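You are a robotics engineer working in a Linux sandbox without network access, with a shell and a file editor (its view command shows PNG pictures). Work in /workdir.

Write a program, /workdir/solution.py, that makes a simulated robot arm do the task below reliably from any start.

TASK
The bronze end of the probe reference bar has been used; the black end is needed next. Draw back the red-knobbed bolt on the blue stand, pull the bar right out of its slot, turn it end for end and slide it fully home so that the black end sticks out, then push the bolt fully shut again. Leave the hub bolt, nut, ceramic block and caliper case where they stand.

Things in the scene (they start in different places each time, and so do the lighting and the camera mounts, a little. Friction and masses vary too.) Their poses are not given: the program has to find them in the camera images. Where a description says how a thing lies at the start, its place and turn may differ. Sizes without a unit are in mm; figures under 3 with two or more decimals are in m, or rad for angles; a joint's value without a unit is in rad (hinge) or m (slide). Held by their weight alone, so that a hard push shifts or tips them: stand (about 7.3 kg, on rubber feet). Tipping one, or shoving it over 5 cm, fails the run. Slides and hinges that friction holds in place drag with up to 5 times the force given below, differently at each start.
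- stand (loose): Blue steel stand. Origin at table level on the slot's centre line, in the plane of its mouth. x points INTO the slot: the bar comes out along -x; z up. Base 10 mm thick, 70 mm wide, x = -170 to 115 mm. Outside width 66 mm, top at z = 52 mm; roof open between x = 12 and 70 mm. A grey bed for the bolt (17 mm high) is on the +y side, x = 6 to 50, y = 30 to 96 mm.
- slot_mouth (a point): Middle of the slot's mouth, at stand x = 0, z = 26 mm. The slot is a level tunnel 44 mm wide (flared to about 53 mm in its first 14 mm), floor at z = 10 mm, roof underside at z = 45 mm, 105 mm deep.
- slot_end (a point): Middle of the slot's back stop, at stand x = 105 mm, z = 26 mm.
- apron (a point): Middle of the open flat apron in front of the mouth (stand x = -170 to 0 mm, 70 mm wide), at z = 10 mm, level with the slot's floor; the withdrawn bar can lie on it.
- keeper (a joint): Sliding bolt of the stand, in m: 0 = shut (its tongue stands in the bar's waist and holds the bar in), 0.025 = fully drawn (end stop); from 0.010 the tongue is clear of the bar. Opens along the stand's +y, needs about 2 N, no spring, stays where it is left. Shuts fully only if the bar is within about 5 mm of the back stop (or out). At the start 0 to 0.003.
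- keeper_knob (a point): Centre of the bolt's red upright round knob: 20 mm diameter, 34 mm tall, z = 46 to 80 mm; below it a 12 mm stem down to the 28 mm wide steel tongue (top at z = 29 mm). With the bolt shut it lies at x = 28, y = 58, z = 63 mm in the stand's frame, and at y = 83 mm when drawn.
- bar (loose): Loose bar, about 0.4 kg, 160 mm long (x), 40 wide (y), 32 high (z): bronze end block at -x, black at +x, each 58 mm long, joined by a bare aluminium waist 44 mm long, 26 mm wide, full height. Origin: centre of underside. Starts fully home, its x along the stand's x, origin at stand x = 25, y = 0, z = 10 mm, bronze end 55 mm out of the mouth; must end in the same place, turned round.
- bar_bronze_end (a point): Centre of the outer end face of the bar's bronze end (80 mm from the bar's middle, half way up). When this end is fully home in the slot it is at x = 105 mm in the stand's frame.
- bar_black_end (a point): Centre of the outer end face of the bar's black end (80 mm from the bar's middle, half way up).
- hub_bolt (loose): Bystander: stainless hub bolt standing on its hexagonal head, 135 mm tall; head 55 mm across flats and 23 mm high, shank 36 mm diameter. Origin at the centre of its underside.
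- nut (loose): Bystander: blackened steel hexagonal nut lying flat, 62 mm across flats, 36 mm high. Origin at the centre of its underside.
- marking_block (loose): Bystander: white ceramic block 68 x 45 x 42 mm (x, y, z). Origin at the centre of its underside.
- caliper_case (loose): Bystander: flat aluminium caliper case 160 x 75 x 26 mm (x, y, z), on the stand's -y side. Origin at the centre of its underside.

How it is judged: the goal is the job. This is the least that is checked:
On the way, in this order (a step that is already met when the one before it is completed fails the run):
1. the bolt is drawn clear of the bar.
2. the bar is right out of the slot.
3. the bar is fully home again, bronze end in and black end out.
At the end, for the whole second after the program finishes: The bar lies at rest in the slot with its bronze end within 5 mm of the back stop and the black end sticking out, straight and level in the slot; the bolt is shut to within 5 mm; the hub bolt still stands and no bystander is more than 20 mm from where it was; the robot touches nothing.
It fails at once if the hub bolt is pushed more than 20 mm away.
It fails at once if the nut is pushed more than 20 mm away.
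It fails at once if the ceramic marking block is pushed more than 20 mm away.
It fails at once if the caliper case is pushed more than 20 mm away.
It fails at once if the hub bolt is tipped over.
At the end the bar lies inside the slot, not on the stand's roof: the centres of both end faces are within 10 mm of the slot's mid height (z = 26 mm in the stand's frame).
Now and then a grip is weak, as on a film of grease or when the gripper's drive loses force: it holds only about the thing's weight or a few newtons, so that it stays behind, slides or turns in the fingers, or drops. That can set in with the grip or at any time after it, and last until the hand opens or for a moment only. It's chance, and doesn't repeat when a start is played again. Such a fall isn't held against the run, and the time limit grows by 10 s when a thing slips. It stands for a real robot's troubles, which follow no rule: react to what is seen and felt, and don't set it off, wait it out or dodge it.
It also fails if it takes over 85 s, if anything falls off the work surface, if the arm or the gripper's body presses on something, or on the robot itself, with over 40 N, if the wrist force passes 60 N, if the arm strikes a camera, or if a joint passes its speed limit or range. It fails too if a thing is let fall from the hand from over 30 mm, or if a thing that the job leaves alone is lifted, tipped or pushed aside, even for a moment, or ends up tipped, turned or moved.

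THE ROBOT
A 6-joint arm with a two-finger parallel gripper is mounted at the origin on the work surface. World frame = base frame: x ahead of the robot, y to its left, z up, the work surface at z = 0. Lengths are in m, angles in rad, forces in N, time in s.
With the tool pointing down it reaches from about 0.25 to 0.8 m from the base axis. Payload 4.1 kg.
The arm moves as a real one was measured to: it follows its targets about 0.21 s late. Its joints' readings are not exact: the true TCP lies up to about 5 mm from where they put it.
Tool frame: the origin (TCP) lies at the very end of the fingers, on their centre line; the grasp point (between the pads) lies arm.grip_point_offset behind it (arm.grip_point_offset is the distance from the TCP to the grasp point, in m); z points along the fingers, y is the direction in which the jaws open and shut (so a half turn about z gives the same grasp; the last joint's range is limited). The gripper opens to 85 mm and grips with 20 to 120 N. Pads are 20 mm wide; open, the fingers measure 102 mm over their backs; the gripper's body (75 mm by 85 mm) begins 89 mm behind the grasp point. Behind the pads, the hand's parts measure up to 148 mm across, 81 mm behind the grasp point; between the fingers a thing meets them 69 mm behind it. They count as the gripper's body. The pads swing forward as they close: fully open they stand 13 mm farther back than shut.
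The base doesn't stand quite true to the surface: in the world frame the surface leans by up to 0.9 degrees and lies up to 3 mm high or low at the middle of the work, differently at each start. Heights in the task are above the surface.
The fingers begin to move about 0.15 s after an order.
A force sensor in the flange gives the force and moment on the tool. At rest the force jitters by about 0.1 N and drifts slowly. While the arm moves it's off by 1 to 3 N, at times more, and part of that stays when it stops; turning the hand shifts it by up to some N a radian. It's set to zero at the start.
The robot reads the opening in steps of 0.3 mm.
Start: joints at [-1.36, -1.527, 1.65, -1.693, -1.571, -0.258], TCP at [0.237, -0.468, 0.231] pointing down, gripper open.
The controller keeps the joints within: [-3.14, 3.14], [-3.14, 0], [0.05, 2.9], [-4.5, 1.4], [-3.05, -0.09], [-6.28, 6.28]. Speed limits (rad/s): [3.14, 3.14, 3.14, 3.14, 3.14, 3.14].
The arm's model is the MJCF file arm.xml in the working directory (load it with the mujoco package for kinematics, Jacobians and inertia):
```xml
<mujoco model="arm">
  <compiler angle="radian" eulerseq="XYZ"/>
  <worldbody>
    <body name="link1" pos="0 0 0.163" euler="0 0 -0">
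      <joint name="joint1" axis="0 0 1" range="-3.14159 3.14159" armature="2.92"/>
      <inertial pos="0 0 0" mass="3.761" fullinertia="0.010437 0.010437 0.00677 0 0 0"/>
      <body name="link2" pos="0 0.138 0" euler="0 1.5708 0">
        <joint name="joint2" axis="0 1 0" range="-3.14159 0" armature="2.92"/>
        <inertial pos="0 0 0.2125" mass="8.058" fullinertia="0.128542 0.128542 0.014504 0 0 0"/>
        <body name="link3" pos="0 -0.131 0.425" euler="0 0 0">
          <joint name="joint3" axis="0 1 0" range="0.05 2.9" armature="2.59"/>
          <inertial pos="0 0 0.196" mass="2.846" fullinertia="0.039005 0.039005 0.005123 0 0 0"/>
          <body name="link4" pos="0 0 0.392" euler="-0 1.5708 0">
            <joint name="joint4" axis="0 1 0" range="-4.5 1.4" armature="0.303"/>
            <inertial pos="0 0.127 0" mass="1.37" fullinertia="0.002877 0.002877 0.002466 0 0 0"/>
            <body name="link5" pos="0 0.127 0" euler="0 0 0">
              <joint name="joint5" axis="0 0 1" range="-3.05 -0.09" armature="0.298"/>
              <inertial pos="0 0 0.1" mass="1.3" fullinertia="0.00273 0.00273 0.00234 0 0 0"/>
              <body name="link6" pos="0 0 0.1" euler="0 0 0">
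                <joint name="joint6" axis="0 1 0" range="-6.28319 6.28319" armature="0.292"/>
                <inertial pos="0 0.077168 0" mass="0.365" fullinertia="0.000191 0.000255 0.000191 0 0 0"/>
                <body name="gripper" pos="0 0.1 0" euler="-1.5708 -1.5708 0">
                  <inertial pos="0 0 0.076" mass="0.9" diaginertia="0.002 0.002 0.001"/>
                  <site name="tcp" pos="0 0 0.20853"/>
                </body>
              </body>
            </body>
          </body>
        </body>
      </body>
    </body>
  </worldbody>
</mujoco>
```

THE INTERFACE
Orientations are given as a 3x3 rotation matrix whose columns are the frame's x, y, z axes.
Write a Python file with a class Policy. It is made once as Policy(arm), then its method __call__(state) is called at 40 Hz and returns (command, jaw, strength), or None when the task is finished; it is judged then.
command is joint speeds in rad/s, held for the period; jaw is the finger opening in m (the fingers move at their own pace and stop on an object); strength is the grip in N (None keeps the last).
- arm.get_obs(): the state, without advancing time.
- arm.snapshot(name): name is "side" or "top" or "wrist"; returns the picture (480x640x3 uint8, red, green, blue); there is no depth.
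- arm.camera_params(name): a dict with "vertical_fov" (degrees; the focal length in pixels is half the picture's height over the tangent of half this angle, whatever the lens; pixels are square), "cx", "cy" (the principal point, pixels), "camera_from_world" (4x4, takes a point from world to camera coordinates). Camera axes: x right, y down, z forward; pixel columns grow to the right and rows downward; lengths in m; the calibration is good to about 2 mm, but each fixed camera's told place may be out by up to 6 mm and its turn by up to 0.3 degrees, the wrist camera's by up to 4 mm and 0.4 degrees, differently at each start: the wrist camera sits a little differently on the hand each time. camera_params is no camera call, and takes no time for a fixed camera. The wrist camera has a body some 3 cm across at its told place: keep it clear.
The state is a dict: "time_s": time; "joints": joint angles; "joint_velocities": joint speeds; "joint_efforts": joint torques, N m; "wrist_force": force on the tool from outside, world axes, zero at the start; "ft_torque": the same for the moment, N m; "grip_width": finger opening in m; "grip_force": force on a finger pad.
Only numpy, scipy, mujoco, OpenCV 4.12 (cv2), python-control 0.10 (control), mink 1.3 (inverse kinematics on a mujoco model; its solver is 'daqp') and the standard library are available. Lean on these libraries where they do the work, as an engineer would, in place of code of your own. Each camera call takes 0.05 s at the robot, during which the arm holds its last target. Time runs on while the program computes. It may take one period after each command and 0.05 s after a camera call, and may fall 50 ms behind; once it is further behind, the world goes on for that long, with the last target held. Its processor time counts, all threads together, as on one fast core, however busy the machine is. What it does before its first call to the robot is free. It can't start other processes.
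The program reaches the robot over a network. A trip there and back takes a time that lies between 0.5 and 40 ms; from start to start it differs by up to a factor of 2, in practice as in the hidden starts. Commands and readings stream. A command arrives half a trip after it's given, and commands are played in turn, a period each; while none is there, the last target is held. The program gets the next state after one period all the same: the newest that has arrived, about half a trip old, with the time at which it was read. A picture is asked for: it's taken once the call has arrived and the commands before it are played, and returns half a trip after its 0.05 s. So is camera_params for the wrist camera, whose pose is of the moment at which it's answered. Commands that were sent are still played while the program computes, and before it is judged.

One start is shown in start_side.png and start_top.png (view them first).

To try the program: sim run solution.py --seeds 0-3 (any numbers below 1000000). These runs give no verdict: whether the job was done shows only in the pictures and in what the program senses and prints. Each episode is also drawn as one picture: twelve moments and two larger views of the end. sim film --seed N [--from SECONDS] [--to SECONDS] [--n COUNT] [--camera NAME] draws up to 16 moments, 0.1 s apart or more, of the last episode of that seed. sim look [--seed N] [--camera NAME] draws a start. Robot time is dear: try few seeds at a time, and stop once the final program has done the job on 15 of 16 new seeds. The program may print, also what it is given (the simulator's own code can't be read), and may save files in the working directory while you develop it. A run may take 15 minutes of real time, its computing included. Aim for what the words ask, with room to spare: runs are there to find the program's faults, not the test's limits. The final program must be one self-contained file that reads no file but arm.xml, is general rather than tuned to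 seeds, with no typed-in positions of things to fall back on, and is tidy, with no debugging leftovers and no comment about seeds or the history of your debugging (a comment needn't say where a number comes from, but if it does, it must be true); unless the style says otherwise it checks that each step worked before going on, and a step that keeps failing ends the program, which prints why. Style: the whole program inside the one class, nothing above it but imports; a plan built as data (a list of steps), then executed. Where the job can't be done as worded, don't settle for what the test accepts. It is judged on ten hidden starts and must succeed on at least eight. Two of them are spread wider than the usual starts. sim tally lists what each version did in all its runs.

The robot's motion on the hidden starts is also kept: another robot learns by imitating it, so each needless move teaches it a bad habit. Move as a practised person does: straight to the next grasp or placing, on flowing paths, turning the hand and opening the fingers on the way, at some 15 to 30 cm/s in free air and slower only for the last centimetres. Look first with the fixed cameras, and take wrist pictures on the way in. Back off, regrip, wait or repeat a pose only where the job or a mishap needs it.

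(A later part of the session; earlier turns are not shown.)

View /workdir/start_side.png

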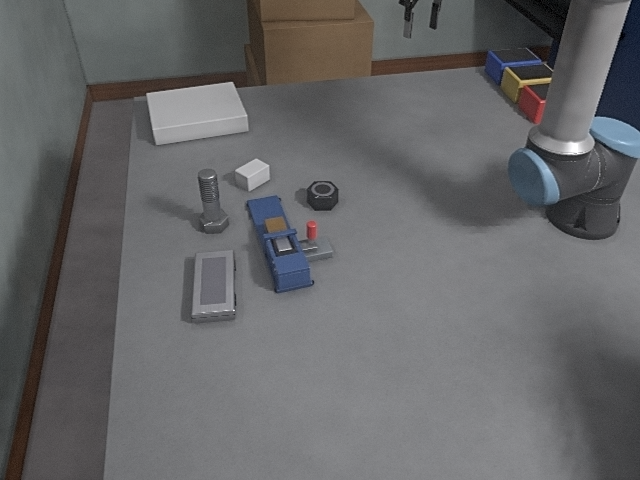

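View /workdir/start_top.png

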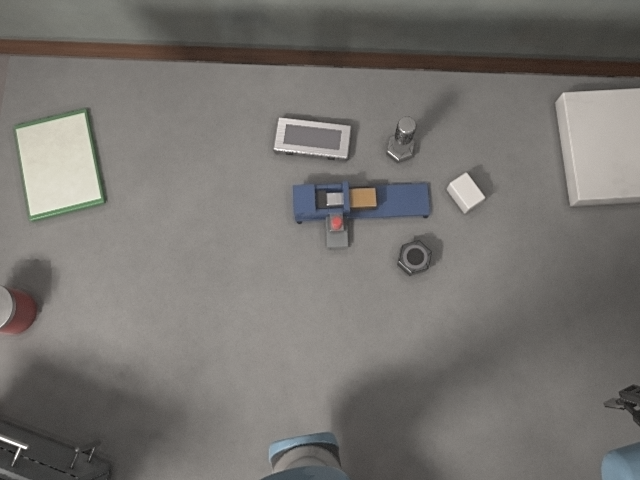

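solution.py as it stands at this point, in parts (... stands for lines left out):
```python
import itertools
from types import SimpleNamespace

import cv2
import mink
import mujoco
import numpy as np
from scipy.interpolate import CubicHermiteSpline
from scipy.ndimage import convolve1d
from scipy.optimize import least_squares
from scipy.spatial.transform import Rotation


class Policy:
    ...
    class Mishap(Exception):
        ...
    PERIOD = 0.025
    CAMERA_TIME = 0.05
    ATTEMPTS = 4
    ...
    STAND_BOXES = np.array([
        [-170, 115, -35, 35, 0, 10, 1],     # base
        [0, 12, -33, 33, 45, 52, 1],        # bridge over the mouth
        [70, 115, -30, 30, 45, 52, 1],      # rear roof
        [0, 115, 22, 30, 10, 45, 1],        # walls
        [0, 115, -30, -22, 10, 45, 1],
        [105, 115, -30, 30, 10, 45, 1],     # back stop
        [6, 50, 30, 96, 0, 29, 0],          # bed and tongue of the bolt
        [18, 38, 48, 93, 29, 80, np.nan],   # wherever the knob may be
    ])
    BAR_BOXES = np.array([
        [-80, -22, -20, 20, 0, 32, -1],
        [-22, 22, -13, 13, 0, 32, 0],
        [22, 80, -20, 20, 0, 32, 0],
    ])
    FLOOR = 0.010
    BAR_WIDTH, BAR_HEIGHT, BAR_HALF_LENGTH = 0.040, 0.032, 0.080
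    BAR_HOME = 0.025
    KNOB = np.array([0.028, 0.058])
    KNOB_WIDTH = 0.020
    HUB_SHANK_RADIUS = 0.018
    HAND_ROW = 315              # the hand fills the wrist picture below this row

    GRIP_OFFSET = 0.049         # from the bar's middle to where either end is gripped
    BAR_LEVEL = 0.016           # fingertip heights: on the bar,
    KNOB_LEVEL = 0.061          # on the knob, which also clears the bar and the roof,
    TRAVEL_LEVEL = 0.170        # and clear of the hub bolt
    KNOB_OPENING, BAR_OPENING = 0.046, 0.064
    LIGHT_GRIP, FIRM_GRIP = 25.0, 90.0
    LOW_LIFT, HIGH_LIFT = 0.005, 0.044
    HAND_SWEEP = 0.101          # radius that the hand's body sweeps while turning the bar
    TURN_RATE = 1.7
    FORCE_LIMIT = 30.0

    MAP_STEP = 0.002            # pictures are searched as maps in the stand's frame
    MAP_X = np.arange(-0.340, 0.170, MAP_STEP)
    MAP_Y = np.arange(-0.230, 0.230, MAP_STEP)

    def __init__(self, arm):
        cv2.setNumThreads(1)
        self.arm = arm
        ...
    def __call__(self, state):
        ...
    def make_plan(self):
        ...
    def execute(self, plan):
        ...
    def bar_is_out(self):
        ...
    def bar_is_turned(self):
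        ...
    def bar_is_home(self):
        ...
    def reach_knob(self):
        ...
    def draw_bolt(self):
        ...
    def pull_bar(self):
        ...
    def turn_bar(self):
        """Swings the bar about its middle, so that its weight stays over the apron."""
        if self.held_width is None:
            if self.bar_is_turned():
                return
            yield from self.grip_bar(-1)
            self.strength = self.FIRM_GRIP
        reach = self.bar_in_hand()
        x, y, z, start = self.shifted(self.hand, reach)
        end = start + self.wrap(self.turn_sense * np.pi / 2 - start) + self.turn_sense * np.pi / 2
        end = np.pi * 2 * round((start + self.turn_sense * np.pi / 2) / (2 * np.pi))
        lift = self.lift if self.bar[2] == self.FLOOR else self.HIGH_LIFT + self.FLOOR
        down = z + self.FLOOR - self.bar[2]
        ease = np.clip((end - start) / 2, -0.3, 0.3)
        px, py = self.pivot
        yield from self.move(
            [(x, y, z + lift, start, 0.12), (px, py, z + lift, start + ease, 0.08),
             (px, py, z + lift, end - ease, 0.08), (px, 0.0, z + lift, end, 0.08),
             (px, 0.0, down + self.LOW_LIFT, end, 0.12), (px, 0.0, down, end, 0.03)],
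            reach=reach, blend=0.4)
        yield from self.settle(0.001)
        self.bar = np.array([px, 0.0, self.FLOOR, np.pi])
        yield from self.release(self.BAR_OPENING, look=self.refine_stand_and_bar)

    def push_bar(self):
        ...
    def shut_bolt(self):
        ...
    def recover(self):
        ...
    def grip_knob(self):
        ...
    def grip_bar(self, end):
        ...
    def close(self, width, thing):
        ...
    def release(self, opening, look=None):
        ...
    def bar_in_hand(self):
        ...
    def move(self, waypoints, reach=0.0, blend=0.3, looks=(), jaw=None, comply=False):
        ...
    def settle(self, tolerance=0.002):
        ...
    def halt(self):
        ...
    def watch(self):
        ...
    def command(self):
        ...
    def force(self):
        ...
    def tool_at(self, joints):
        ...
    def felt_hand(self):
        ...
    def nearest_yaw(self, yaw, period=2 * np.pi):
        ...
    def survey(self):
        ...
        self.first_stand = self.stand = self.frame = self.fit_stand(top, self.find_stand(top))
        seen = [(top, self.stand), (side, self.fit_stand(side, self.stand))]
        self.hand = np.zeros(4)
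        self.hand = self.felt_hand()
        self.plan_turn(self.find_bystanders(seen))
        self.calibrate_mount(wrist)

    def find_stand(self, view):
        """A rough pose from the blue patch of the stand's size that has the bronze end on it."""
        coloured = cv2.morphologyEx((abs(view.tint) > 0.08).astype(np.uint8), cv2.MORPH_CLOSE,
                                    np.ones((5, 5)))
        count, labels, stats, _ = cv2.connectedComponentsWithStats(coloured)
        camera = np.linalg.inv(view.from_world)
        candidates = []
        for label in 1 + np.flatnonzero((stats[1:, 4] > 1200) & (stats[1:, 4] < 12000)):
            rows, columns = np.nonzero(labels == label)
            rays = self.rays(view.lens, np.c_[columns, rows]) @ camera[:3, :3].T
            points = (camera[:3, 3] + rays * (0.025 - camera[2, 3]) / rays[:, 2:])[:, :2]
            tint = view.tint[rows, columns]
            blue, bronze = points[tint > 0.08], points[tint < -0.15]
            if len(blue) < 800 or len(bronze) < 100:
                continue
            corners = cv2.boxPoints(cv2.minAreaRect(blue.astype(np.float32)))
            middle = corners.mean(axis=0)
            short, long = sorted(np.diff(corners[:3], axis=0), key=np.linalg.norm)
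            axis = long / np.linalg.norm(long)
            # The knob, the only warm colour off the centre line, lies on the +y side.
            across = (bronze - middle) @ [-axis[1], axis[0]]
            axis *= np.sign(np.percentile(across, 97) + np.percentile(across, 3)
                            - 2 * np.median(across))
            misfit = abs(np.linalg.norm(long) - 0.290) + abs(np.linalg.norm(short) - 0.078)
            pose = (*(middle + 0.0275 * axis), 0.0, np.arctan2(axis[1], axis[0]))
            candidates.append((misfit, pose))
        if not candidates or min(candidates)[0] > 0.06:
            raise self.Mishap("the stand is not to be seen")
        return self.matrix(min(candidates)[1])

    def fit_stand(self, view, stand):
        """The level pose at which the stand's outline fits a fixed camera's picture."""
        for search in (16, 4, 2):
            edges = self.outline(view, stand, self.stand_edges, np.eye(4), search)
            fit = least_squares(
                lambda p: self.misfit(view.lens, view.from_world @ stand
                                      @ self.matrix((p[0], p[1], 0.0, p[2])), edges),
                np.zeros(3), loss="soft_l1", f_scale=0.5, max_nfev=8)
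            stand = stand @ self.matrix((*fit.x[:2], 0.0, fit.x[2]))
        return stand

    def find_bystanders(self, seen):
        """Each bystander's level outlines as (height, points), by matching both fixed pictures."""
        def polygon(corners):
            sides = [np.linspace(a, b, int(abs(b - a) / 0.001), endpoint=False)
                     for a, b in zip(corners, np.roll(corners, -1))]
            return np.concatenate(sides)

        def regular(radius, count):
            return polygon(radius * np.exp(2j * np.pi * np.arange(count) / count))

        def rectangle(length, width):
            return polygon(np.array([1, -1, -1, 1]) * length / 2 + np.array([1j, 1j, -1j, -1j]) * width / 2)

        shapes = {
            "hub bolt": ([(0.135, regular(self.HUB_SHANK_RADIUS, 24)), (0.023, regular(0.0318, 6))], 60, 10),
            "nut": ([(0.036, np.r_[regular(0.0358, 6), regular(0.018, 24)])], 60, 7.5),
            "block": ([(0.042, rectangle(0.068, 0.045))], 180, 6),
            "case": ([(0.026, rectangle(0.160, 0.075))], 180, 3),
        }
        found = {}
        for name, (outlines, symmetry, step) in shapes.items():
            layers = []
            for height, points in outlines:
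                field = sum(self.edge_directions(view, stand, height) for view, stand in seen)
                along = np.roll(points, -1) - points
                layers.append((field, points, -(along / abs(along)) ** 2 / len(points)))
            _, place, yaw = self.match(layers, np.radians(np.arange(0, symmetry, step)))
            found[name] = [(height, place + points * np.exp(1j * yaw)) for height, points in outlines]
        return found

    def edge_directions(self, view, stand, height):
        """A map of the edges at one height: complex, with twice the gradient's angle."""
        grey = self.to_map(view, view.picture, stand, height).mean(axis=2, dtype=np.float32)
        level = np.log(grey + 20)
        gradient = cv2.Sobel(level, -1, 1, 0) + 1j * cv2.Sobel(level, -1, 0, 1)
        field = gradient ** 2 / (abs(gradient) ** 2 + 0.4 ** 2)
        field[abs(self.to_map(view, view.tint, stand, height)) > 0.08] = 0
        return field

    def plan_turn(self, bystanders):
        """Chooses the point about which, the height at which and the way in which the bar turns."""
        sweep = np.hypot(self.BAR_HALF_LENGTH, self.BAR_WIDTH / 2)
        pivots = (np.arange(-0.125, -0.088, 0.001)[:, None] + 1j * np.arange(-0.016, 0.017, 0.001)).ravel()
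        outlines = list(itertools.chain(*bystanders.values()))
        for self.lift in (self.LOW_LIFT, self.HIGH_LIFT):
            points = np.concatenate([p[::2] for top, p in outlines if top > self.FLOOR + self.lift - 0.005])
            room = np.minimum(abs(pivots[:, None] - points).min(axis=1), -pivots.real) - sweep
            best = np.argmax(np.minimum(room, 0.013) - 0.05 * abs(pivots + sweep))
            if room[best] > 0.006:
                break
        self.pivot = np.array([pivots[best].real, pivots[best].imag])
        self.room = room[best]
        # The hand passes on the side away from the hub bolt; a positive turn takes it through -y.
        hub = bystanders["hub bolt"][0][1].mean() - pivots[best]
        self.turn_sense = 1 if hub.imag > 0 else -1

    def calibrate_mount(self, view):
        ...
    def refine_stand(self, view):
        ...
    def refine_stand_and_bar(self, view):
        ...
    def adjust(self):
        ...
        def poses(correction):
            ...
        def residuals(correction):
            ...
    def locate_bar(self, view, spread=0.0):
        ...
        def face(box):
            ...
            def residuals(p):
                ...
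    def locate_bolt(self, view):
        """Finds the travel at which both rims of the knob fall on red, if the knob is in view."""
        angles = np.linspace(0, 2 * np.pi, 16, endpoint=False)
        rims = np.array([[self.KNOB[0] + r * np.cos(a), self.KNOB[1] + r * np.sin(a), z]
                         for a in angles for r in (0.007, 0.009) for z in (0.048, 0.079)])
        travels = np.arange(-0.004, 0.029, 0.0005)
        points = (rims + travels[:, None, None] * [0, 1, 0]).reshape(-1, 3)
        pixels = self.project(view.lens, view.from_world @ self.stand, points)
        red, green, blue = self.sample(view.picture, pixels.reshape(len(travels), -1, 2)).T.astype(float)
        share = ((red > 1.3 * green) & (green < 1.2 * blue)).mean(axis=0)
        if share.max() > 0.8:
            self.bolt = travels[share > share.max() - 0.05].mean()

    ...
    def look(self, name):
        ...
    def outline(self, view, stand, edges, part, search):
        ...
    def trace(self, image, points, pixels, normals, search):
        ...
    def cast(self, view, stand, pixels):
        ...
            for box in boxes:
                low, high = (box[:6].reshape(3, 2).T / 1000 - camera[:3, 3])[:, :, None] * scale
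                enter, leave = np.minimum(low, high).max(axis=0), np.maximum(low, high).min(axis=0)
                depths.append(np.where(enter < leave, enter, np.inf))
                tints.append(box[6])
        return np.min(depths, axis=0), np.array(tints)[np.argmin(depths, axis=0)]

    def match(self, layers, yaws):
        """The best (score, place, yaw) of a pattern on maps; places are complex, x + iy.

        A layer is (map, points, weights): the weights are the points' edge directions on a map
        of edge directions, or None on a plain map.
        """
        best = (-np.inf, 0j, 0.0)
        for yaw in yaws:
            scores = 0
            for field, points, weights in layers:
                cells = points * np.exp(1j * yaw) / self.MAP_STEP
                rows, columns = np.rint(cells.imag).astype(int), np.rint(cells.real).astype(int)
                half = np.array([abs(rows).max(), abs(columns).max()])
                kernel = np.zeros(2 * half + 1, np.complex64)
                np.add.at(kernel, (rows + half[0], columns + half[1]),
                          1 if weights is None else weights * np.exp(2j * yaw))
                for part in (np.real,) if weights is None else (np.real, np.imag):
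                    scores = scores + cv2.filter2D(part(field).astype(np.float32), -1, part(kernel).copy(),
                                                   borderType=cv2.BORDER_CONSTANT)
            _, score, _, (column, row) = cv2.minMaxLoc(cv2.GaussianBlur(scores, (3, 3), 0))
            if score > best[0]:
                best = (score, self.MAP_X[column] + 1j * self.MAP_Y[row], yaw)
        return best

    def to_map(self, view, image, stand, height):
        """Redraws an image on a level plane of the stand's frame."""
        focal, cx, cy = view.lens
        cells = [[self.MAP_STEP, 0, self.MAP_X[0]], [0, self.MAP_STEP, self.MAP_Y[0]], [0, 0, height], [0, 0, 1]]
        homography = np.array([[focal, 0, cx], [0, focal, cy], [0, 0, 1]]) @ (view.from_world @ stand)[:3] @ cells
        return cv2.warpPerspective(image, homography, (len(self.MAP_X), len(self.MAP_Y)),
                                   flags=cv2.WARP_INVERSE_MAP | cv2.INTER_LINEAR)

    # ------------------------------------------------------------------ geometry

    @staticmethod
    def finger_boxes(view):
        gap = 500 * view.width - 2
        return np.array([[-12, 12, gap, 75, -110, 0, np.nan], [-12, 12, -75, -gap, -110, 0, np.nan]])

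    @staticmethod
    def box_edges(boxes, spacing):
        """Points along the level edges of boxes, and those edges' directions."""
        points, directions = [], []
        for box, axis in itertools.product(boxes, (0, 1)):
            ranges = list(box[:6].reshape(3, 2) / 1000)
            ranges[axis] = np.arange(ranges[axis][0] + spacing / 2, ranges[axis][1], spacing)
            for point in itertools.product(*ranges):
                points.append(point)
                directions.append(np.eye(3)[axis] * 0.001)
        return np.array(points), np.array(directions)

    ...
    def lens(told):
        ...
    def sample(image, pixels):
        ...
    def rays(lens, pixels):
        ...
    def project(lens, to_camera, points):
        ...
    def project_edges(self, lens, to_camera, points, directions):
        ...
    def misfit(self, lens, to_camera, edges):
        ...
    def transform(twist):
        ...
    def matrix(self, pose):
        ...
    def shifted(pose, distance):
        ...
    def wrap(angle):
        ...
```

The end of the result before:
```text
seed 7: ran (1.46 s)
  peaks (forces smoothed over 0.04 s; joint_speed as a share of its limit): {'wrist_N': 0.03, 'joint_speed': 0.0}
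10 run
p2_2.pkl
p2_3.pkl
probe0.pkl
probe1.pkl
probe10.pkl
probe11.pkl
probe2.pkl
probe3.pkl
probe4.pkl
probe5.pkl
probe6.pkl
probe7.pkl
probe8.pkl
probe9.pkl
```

```bash
cd /workdir; cat > offline.py <<'E'
import pickle,glob,time,sys,cv2,numpy as np
from solution import Policy
np.set_printoptions(precision=1,suppress=True,linewidth=160)
class Arm:
    def __init__(s,d): s.d=d;s.t=0
    def get_obs(s): s.t+=.06; return {**s.d['st'],'time_s':s.t}
    def snapshot(s,n): return s.d[n]
    def camera_params(s,n): return s.d[n+'_p']
class P(Policy):
    def find_bystanders(s,seen):
        s.seen=seen; s.by=super().find_bystanders(seen); return s.by
tiles=[]
for f in sys.argv[1:]:
    d=pickle.load(open(f,'rb')); p=P(Arm(d)); p.state=d['st']; t=time.process_time(); p.survey(); t=time.process_time()-t
    dS=np.linalg.inv(p.seen[0][1])@p.seen[1][1]
    print(f,round(t,2),'side-top',dS[:2,3]*1e3,round(dS[1,0]*1e3),'pivot',p.pivot*1e3,p.lift,round(p.room*1e3,1),p.turn_sense,'mount',p.correction[6:]*1e3,len(p.pad_edges[0]),np.abs(p.misfit(p.wrist_lens,np.linalg.inv(p.mount),p.pad_edges)).mean().round(2))
    row=[]
    for v,S in p.seen:
        c=p.project(v.lens,v.from_world@S,np.array([[-.08,0,0]]))[0].astype(int)-[120,100];c=np.maximum(c,0)
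        im=cv2.resize(cv2.copyMakeBorder(v.picture,0,200,0,200,0)[c[1]:c[1]+200,c[0]:c[0]+240,::-1],None,fx=2,fy=2,interpolation=cv2.INTER_CUBIC)
        def dr(Pts,col):
            for u in p.project(v.lens,v.from_world@S,Pts): cv2.circle(im,tuple(np.rint((u-c+.5)*2-.5).astype(int).tolist()),0,col,-1)
        for o in p.by.values():
            for h,q in o: dr(np.c_[q.real,q.imag,np.full(len(q),h)][::3],(0,0,255))
        dr(p.stand_edges[0],(0,255,255)); a=np.linspace(0,6.28,80); dr(np.c_[p.pivot[0]+.0825*np.cos(a),p.pivot[1]+.0825*np.sin(a),a*0+.036],(0,255,0))
        row.append(im)
    tiles.append(np.hstack(row))
if len(tiles)%2: tiles.append(tiles[-1]*0)
for k in range(0,len(tiles),8): cv2.imwrite(f'm{k//8}.png',np.vstack([np.hstack(tiles[i:i+2]) for i in range(k,min(k+8,len(tiles)),2)]))
E
python offline.py data/probe*.pkl
```

View /workdir/m0.png

```text
data/probe0.pkl 0.99 side-top [-4.5  7.6] 5 pivot [-96.   0.] 0.005 13.5 1 mount [-1.  -2.3  0.2 -0.4  0.9  2. ] 60 0.19
data/probe1.pkl 0.85 side-top [-9.1  1.5] 9 pivot [-92.  -6.] 0.005 8.8 -1 mount [ 2.8 -1.5 -0.3 -0.2  1.2 -1.3] 60 0.26
data/probe10.pkl 0.91 side-top [3.2 2.3] 7 pivot [-90.   0.] 0.005 7.1 1 mount [ 0.3 -0.3  0.4 -0.6  1.1  1.5] 60 0.17
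data/probe11.pkl 0.98 side-top [-0.9 -2. ] 5 pivot [-96.   0.] 0.005 13.5 1 mount [ 1.2 -0.5  0.  -0.2  0.7 -0.2] 60 0.13
data/probe2.pkl 0.93 side-top [-0.8  3.5] -7 pivot [-96.   6.] 0.005 13.0 1 mount [ 3.8 -0.1  1.  -0.4  2.5  1.4] 60 0.17
data/probe3.pkl 0.93 side-top [3.  1.1] 13 pivot [-96.   0.] 0.005 13.5 -1 mount [-1.1 -0.8 -0.4 -0.9  0.3  0.1] 60 0.18
data/probe4.pkl 0.97 side-top [-2.4  7.3] 12 pivot [-96.   0.] 0.005 13.5 1 mount [ 1.4 -0.7 -0.1 -0.4  1.1 -0.4] 60 0.16
data/probe5.pkl 0.94 side-top [-63.4  -0.9] 26 pivot [-96.   0.] 0.005 13.5 -1 mount [-0.2 -1.  -0.1 -0.5  0.7  0.5] 60 0.16
data/probe6.pkl 0.89 side-top [0.4 1. ] 7 pivot [-93.  -3.] 0.005 10.5 -1 mount [ 2.3 -1.7  0.1 -0.3  1.7  0.2] 60 0.21
data/probe7.pkl 0.85 side-top [6.6 1. ] 0 pivot [-96.   0.] 0.005 13.5 -1 mount [ 1.1 -2.   0.   0.1  1.   0.2] 60 0.14
data/probe8.pkl 0.93 side-top [-3.9 -3.7] 33 pivot [-96.   0.] 0.005 13.5 1 mount [-1.4 -1.5 -0.9 -0.8  0.1 -1. ] 60 0.29
data/probe9.pkl 0.93 side-top [-7.4 -1.1] -8 pivot [-96.   6.] 0.005 13.2 1 mount [-0.8 -1.6 -0.1 -0.6  0.7  0.9] 60 0.16
```

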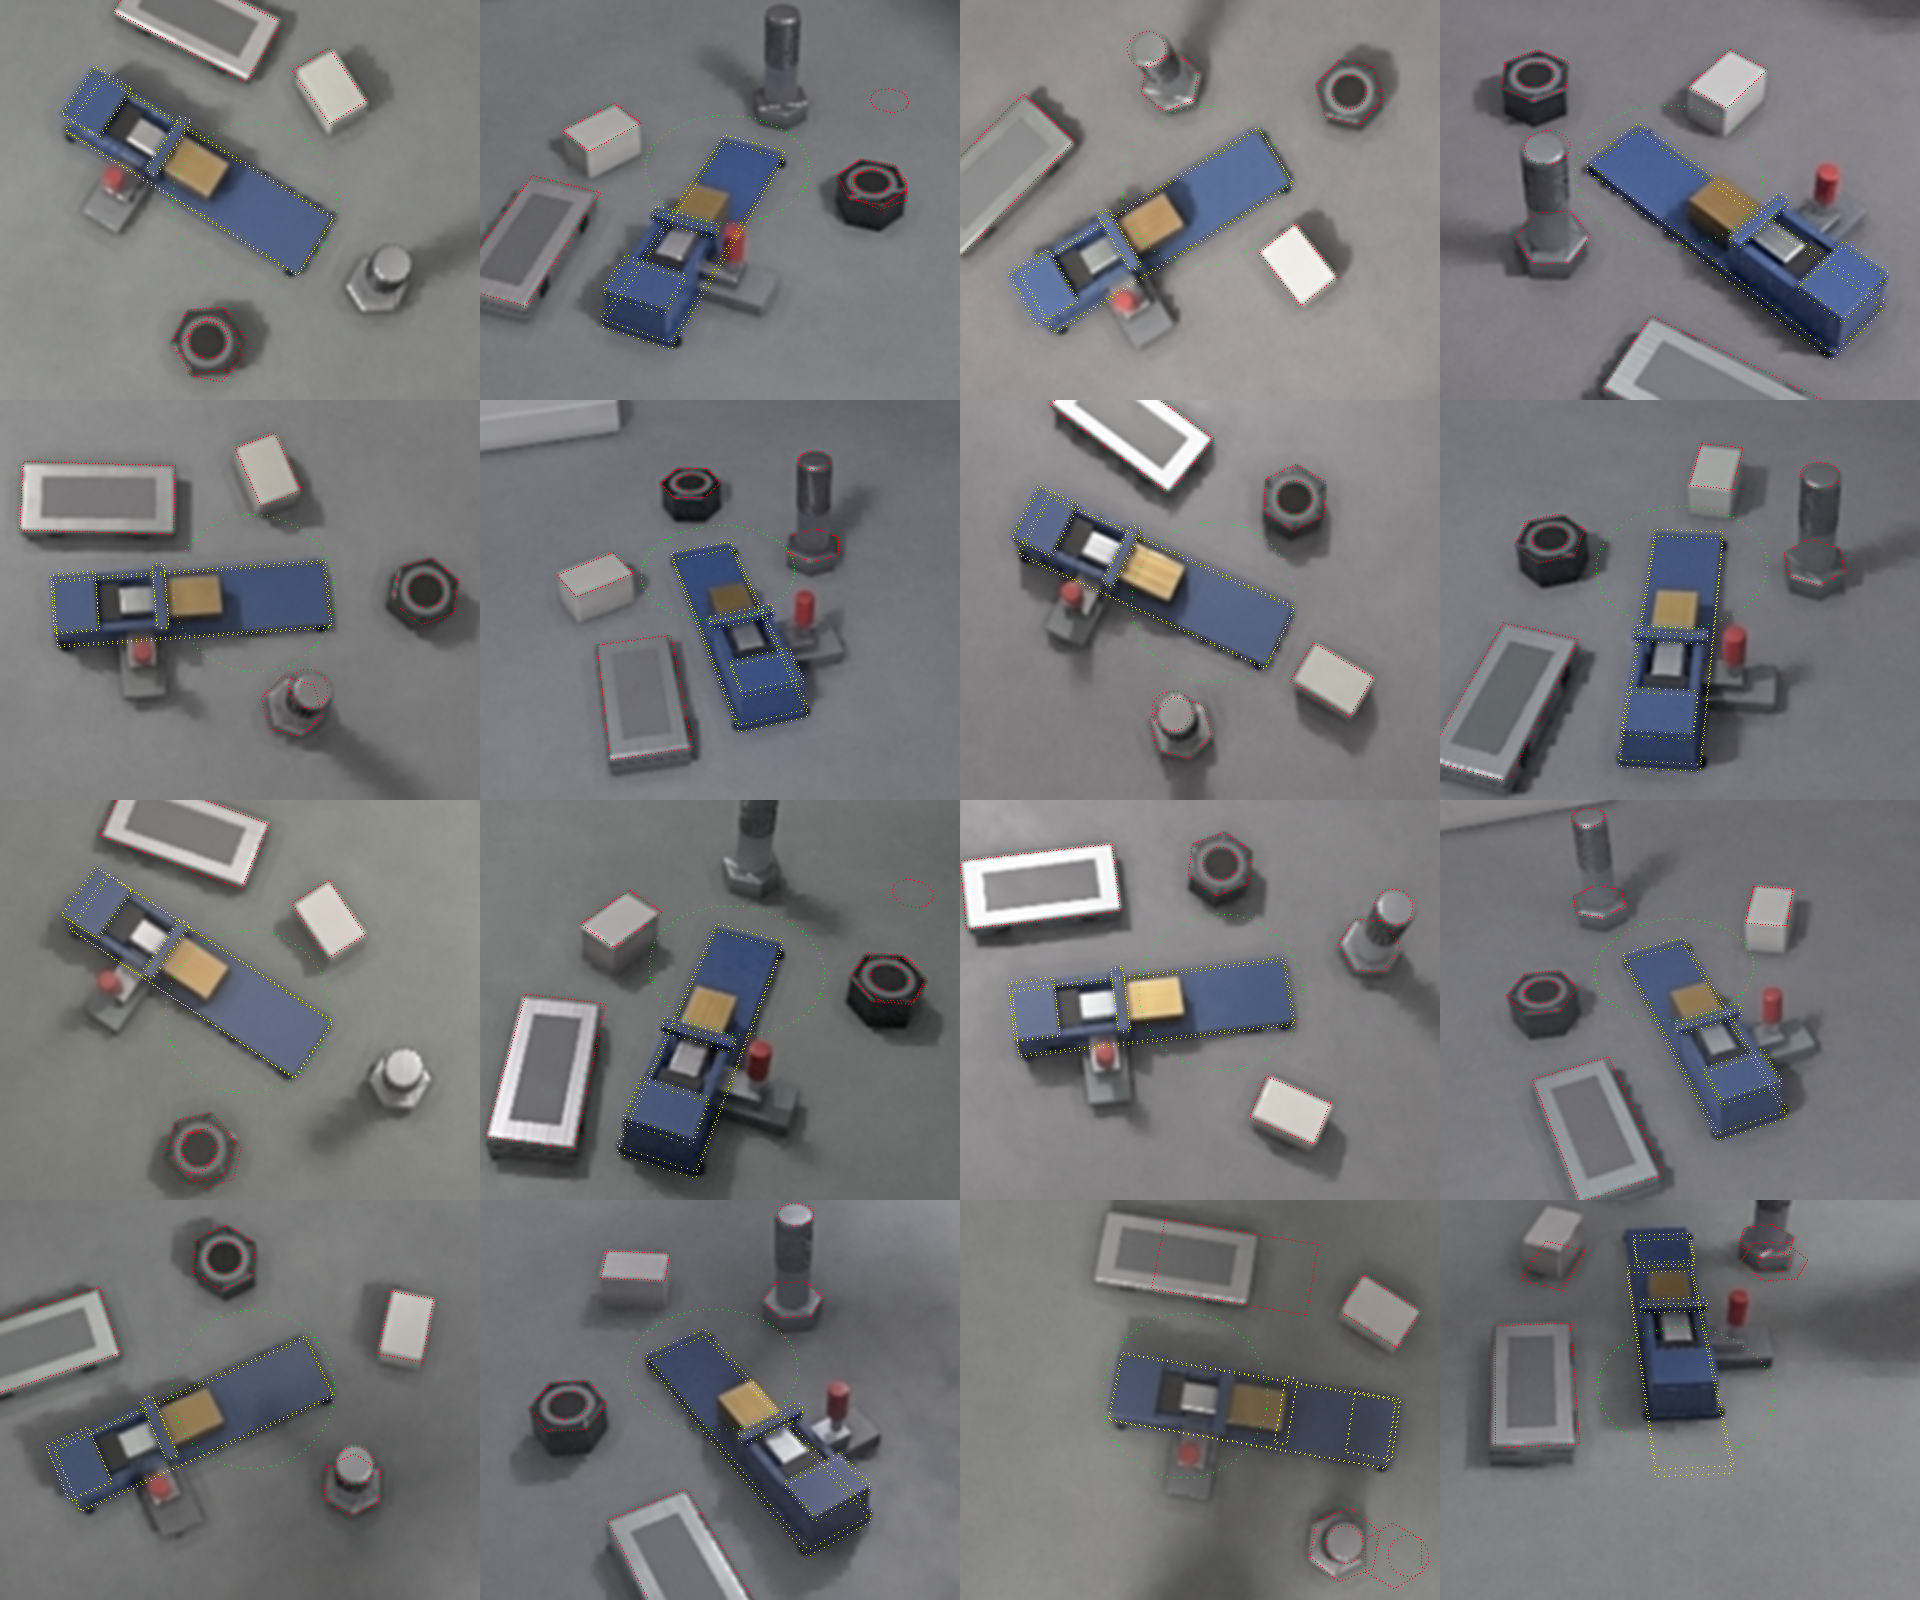

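```bash
cd /workdir; cat > ed.py <<'E'
def edit(*pairs):
    s=open('solution.py').read()
    for a,b in pairs:
        if isinstance(a,tuple):
            i=s.index(a[0]); j=s.index(a[1],i); s=s[:i]+b+s[j:]
        else:
            assert s.count(a)==1,(s.count(a),a); s=s.replace(a,b)
    open('solution.py','w').write(s)
E
python - <<'E'
from ed import edit
edit(
(("    def find_stand(","    def fit_stand("),'''    def find_stand(self, view):
        """A rough pose from the blue patch of the stand's size that has the red knob beside it."""
        camera = np.linalg.inv(view.from_world)

        def on_plane(mask, height):
            rays = self.rays(view.lens, np.argwhere(mask)[:, ::-1]) @ camera[:3, :3].T
            return (camera[:3, 3] + rays * (height - camera[2, 3]) / rays[:, 2:])[:, :2]

        red = on_plane(self.is_red(view.picture), 0.07)
        blue = cv2.morphologyEx((view.tint > 0.08).astype(np.uint8), cv2.MORPH_OPEN, np.ones((2, 2)))
        _, labels, stats, _ = cv2.connectedComponentsWithStats(cv2.dilate(blue, np.ones((9, 9))))
        candidates = []
        for label in 1 + np.flatnonzero((stats[1:, 4] > 2000) & (stats[1:, 4] < 16000)):
            patch = on_plane((labels == label) & (blue > 0), 0.025)
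            corners = cv2.boxPoints(cv2.minAreaRect(patch.astype(np.float32)))
            short, long = sorted(np.diff(corners[:3], axis=0), key=np.linalg.norm)
            misfit = abs(np.linalg.norm(long) - 0.290) + abs(np.linalg.norm(short) - 0.078)
            for axis in np.array([long, -long]) / np.linalg.norm(long):
                pose = (*(corners.mean(axis=0) + 0.0275 * axis), 0.0, np.arctan2(axis[1], axis[0]))
                knob = (self.matrix(pose) @ [*self.KNOB, 0, 1])[:2]
                if misfit < 0.07 and np.sum(np.linalg.norm(red - knob, axis=1) < 0.035) > 12:
                    candidates.append((misfit, pose))
        if not candidates:
            raise self.Mishap("the stand is not to be seen")
        return self.matrix(min(candidates)[1])

'''),
('''        red, green, blue = self.sample(view.picture, pixels.reshape(len(travels), -1, 2)).T.astype(float)
        share = ((red > 1.3 * green) & (green < 1.2 * blue)).mean(axis=0)
''','''        share = self.is_red(self.sample(view.picture, pixels.reshape(len(travels), -1, 2))).mean(axis=1)
'''),
('''    @staticmethod
    def lens(''','''    @staticmethod
    def is_red(picture):
        red, green, blue = np.moveaxis(picture.astype(np.float32), -1, 0)
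        return (red > 1.2 * green + 5) & (red - green > 2.5 * (green - blue))

    @staticmethod
    def lens('''),
(("        shapes = {","    def edge_directions("),'''        shapes = {  # outlines, symmetry and search step in degrees; the most distinct shapes first
            "case": ([(0.026, rectangle(0.160, 0.075))], 180, 3),
            "block": ([(0.042, rectangle(0.068, 0.045))], 180, 6),
            "nut": ([(0.036, regular(0.0358, 6)), (0.036, regular(0.018, 24))], 60, 7.5),
            "hub bolt": ([(0.135, regular(0.018, 24)), (0.023, regular(0.0318, 6))], 60, 10),
        }
        found, free = {}, np.ones(self.MAP.shape)
        for name, (outlines, symmetry, step) in shapes.items():
            layers = []
            for height, points in outlines:
                field = sum(self.edge_directions(view, stand, height) for view, stand in seen)
                along = np.roll(points, -1) - points
                layers.append((field, points, -(along / abs(along)) ** 2 / len(points)))
            _, place, yaw = self.match(layers, np.radians(np.arange(0, symmetry, step)), free)
            found[name] = [(height, place + points * np.exp(1j * yaw)) for height, points in outlines]
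            free[abs(self.MAP - place) < 0.055] = 0
        return found

'''),
("    HUB_SHANK_RADIUS = 0.018\n",""),
("    HAND_SWEEP = 0.101          # radius that the hand's body sweeps while turning the bar\n",""),
(("    MAP_STEP = 0.002","    def __init__"),'''    MAP_STEP = 0.002            # pictures are searched as maps; a cell holds its x + iy on the stand
    MAP = MAP_STEP * (np.arange(-170, 86) + 1j * np.arange(-120, 120)[:, None])

'''),
(("    def match(","    def to_map("),'''    def match(self, layers, yaws, allowed=1.0):
        """The best (score, place, yaw) of a pattern on maps; places are complex, x + iy.

        A layer is (map, points, weights): the weights are the points' edge directions on a map
        of edge directions, or None on a plain map.
        """
        spectra = [fft2(field.astype(np.complex64)) for field, _, _ in layers]
        results = []
        for yaw in yaws:
            total = 0
            for spectrum, (_, points, weights) in zip(spectra, layers):
                cells = np.rint(points * np.exp(1j * yaw) / self.MAP_STEP)
                pattern = np.zeros_like(spectrum)
                np.add.at(pattern, (cells.imag.astype(int), cells.real.astype(int)),
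                          1 if weights is None else weights * np.exp(2j * yaw))
                total = total + spectrum * fft2(pattern).conj()
            scores = cv2.GaussianBlur(ifft2(total).real, (3, 3), 0) * allowed
            results.append((scores.max(), self.MAP.flat[scores.argmax()], yaw))
        return max(results, key=lambda result: result[0])

'''),
("        cells = [[self.MAP_STEP, 0, self.MAP_X[0]], [0, self.MAP_STEP, self.MAP_Y[0]], [0, 0, height], [0, 0, 1]]\n",
 "        step, corner = self.MAP_STEP, self.MAP[0, 0]\n        cells = [[step, 0, corner.real], [0, step, corner.imag], [0, 0, height], [0, 0, 1]]\n"),
("(len(self.MAP_X), len(self.MAP_Y))","self.MAP.shape[::-1]"),
("from scipy.interpolate","from scipy.fft import fft2, ifft2\nfrom scipy.interpolate"),
('''        end = start + self.wrap(self.turn_sense * np.pi / 2 - start) + self.turn_sense * np.pi / 2
        end = np.pi * 2 * round((start + self.turn_sense * np.pi / 2) / (2 * np.pi))
''','''        end = self.end_yaw
'''),
("        self.turn_sense = 1 if hub.imag > 0 else -1\n","        self.end_yaw = self.nearest_yaw(np.pi) + np.copysign(np.pi, hub.imag)\n"),
)
E
sed -i 's/p.turn_sense/round(p.end_yaw,1)/' offline.py; python offline.py data/probe*.pkl
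cat > devtail.py <<'E'

import pickle, os, time
Base=Policy
class Policy(Base):
    def __init__(s,arm):
        super().__init__(arm); s.log=[]; s.views=[]; s.ev=[]
    def __call__(s,st):
        t=time.process_time()
        try: r=super().__call__(st)
        except Exception:
            s.dump(); raise
        s.log.append(dict(st=st,hand=s.hand.copy(),felt=s.felt_hand(),F=s.force(),jaw=s.jaw,cpu=time.process_time()-t,frame=s.frame.copy(),bar=s.bar.copy(),held=s.held_width))
        if r is None: s.dump()
        return r
    def dump(s):
        n=len([f for f in os.listdir('data') if f.startswith('run')]); print('saved run',n,'pivot',(s.pivot*1e3).round(),s.lift,round(s.room*1e3,1),round(s.end_yaw,1))
        pickle.dump(dict(log=s.log,views=[{k:v for k,v in vars(w).items() if k!='tint'} for w in s.views],stand=s.stand,mount=s.mount,by=s.by,ev=s.ev),open(f'data/run{n}.pkl','wb'))
    def find_bystanders(s,seen):
        s.by=super().find_bystanders(seen); return s.by
    def look(s,n):
        v=super().look(n); v.t=s.state['time_s']; v.name=n; s.views.append(v); return v
    def refine_stand(s,v):
        super().refine_stand(v); v.stand=s.stand
        e=s.sightings[-1][1]
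        print(f"{v.t:.2f} stand",(s.correction*1e3).round(1).tolist(),len(e[0]),np.median(abs(s.misfit(v.lens,v.from_world@s.stand,e))).round(2))
    def locate_bar(s,v,**k):
        super().locate_bar(v,**k); v.bar=s.bar.copy(); v.stand=s.stand
        print(f"{v.t:.2f} bar",(s.bar*[1e3,1e3,1e3,57.3]).round(1),'hand',(s.felt_hand()*[1e3,1e3,1e3,57.3]).round(1))
    def close(s,*a):
        yield from super().close(*a)
        print(f"{s.state['time_s']:.2f} gripped {s.held_width*1e3:.1f}",s.force().round(1),round(s.state['grip_force'],1))
E
cat > plot.py <<'E'
import pickle,sys,numpy as np,cv2
d=pickle.load(open(f'data/run{sys.argv[1]}.pkl','rb'));L=d['log'];t=np.array([l['st']['time_s'] for l in L])
g=lambda f:np.array([f(l) for l in L]).reshape(len(L),-1)
tq=lambda l:(l['st']['ft_torque']@l['frame'][:3,:3])
def tt(l):
    a=l['felt'][3];m=tq(l);return [m[0]*np.cos(a)+m[1]*np.sin(a),-m[0]*np.sin(a)+m[1]*np.cos(a),m[2]]
P=g(lambda l:l['felt'][:3]);V=np.linalg.norm(np.gradient(P,t+np.arange(len(t))*1e-6,axis=0),axis=1)[:,None]
rows=[('pos mm',np.clip(P*1e3,-170,180)),('speed',V*100),('F',g(lambda l:l['F'])),('M hand',g(tt)),('width, gripF',g(lambda l:[l['st']['grip_width']*1e3,l['st']['grip_force']])),('cpu ms',np.clip(g(lambda l:l['cpu']*1e3),0,150))]
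W,H=1800,200;im=np.full((H*len(rows),W+60,3),255,np.uint8)
for k,(n,Y) in enumerate(rows):
    lo,hi=Y.min(),Y.max();X=(t/t[-1]*W+55).astype(int)
    for s in range(int(t[-1])+1): x=int(s/t[-1]*W+55);cv2.line(im,(x,k*H),(x,k*H+H),(225,)*3);cv2.putText(im,str(s),(x,k*H+H-2),0,.4,(0,0,0))
    yy=lambda v:(k*H+H-15-(v-lo)/(hi-lo+1e-9)*(H-30)).astype(int)
    for v in list(np.linspace(lo,hi,5))+[np.float64(0)]: cv2.line(im,(55,int(yy(v))),(W+55,int(yy(v))),(215,)*3);cv2.putText(im,f'{v:.3g}',(0,int(yy(v))),0,.4,(0,0,0))
    for c,y in zip([(0,0,220),(0,150,0),(220,0,0)],Y.T): cv2.polylines(im,[np.c_[X,yy(y)].astype(np.int32)],False,c,1)
    cv2.putText(im,n,(70,k*H+15),0,.5,(0,0,0))
cv2.imwrite('m.png',im)
E
cat solution.py devtail.py > dev.py; sim run dev.py --seeds 1
```

View /workdir/m0.png

```text
data/probe0.pkl 0.24 side-top [-4.5  7.7] 6 pivot [-96.   0.] 0.005 13.5 0.0 mount [-1.  -2.3  0.2 -0.4  0.9  2. ] 60 0.19
data/probe1.pkl 0.22 side-top [-9.1  1.5] 9 pivot [-92.  -6.] 0.005 8.8 0.0 mount [ 2.8 -1.5 -0.3 -0.2  1.2 -1.3] 60 0.26
data/probe10.pkl 0.22 side-top [3.2 2.3] 7 pivot [-90.   0.] 0.005 7.1 0.0 mount [ 0.3 -0.3  0.4 -0.6  1.1  1.5] 60 0.17
data/probe11.pkl 0.23 side-top [-0.9 -2. ] 4 pivot [-96.   0.] 0.005 13.5 0.0 mount [ 1.2 -0.5  0.  -0.2  0.7 -0.2] 60 0.13
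data/probe2.pkl 0.23 side-top [-0.8  3.5] -7 pivot [-96.   6.] 0.005 13.0 -6.3 mount [ 3.8 -0.1  1.  -0.4  2.5  1.4] 60 0.17
data/probe3.pkl 0.23 side-top [3.  1.1] 13 pivot [-96.   0.] 0.005 13.5 -6.3 mount [-1.1 -0.8 -0.4 -0.9  0.3  0.1] 60 0.18
data/probe4.pkl 0.22 side-top [-2.4  7.3] 12 pivot [-96.   0.] 0.005 13.5 0.0 mount [ 1.4 -0.7 -0.1 -0.4  1.1 -0.4] 60 0.16
data/probe5.pkl 0.2 side-top [1.4 0.5] 5 pivot [-95.  -3.] 0.005 12.2 0.0 mount [-0.2 -1.  -0.1 -0.5  0.7  0.5] 60 0.16
seed 1: ran (26.08 s, 0.53 s of it while the program computed)
  peaks (forces smoothed over 0.04 s; joint_speed as a share of its limit): {'wrist_N': 14.42, 'joint_speed': 0.27}
  printed:
    2.96 stand [-14.9, -3.4, -14.1, 0.8, -0.7, -1.6, 2.9, -1.6, -0.6, -0.5, 0.8, -1.8] 70 0.13
    3.68 stand [-10.4, -0.3, -7.6, 4.4, 0.8, 10.0, 1.5, -3.2, -0.1, -3.1, 4.6, -19.0] 81 0.29
    4.68 gripped 18.0 [0.6 2.2 5.3] 27.0
    5.71 stand [-9.7, -1.5, -7.6, 16.8, -0.3, 14.3, 2.1, -4.1, 0.4, -5.5, 0.1, -25.6] 64 0.63
    7.68 gripped 39.0 [ 0.4 -0.3  4.2] 26.9
    9.12 bar [-92.1  -1.   10.    0. ] hand [-139.9    0.3   16.7  180. ]
    9.1 s: could not turn the bar: the grip was lost.
    11.52 bar [-92.6  -2.7  10.    0.5] hand [ 2.400e+01 -1.000e-01  1.699e+02  1.800e+02]
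    11.52 stand [-10.7, -0.6, -5.0, 18.6, 0.0, 16.0, 2.8, -3.8, 0.1, -2.8, -3.0, -24.7] 86 0.31
    14.19 gripped 39.0 [ 0.6 -0.3  5.8] 26.1
    14.2 s: could not turn the bar: the grip was lost.
    16.62 bar [-93.5  -5.6  10.    4.1] hand [ 23.9   0.5 169.9 180.5]
    16.62 stand [-11.6, -0.6, -4.7, 5.6, -1.7, -8.5, 6.0, -2.2, -0.1, -1.4, -14.7, -2.1] 81 0.16
    19.35 gripped 38.6 [ 0.4 -0.2  4.3] 26.3
    19.4 s: could not turn the bar: the grip was lost.
    21.76 bar [-92.4  -7.2  10.    4.7] hand [ 23.7   4.9 169.9 184.2]
    21.76 stand [-11.6, 0.1, -3.7, 8.4, -2.6, -5.5, 5.2, -2.0, -0.1, -0.2, -11.1, -3.0] 92 0.16
    24.46 gripped 38.6 [0.3 0.4 4.8] 26.5
    24.5 s: could not turn the bar: the grip was lost.
    Stopped: could not turn the bar in 4 attempts: the grip was lost.
    saved run 0 pivot [-92.  -6.] 0.005 8.8 0.0
seed 1 drawn, picture: /workdir/pics/film_15_1.png
1 run
Traceback (most recent call last):
  File "/workdir/offline.py", line 14, in <module>
    d=pickle.load(open(f,'rb')); p=P(Arm(d)); p.state=d['st']; t=time.process_time(); p.survey(); t=time.process_time()-t
                                                                                      ~~~~~~~~^^
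  File "/workdir/solution.py", line 400, in survey
    self.first_stand = self.stand = self.frame = self.fit_stand(top, self.find_stand(top))
                                                                     ~~~~~~~~~~~~~~~^^^^^
  File "/workdir/solution.py", line 430, in find_stand
    raise self.Mishap("the stand is not to be seen")
solution.Policy.Mishap: the stand is not to be seen
```

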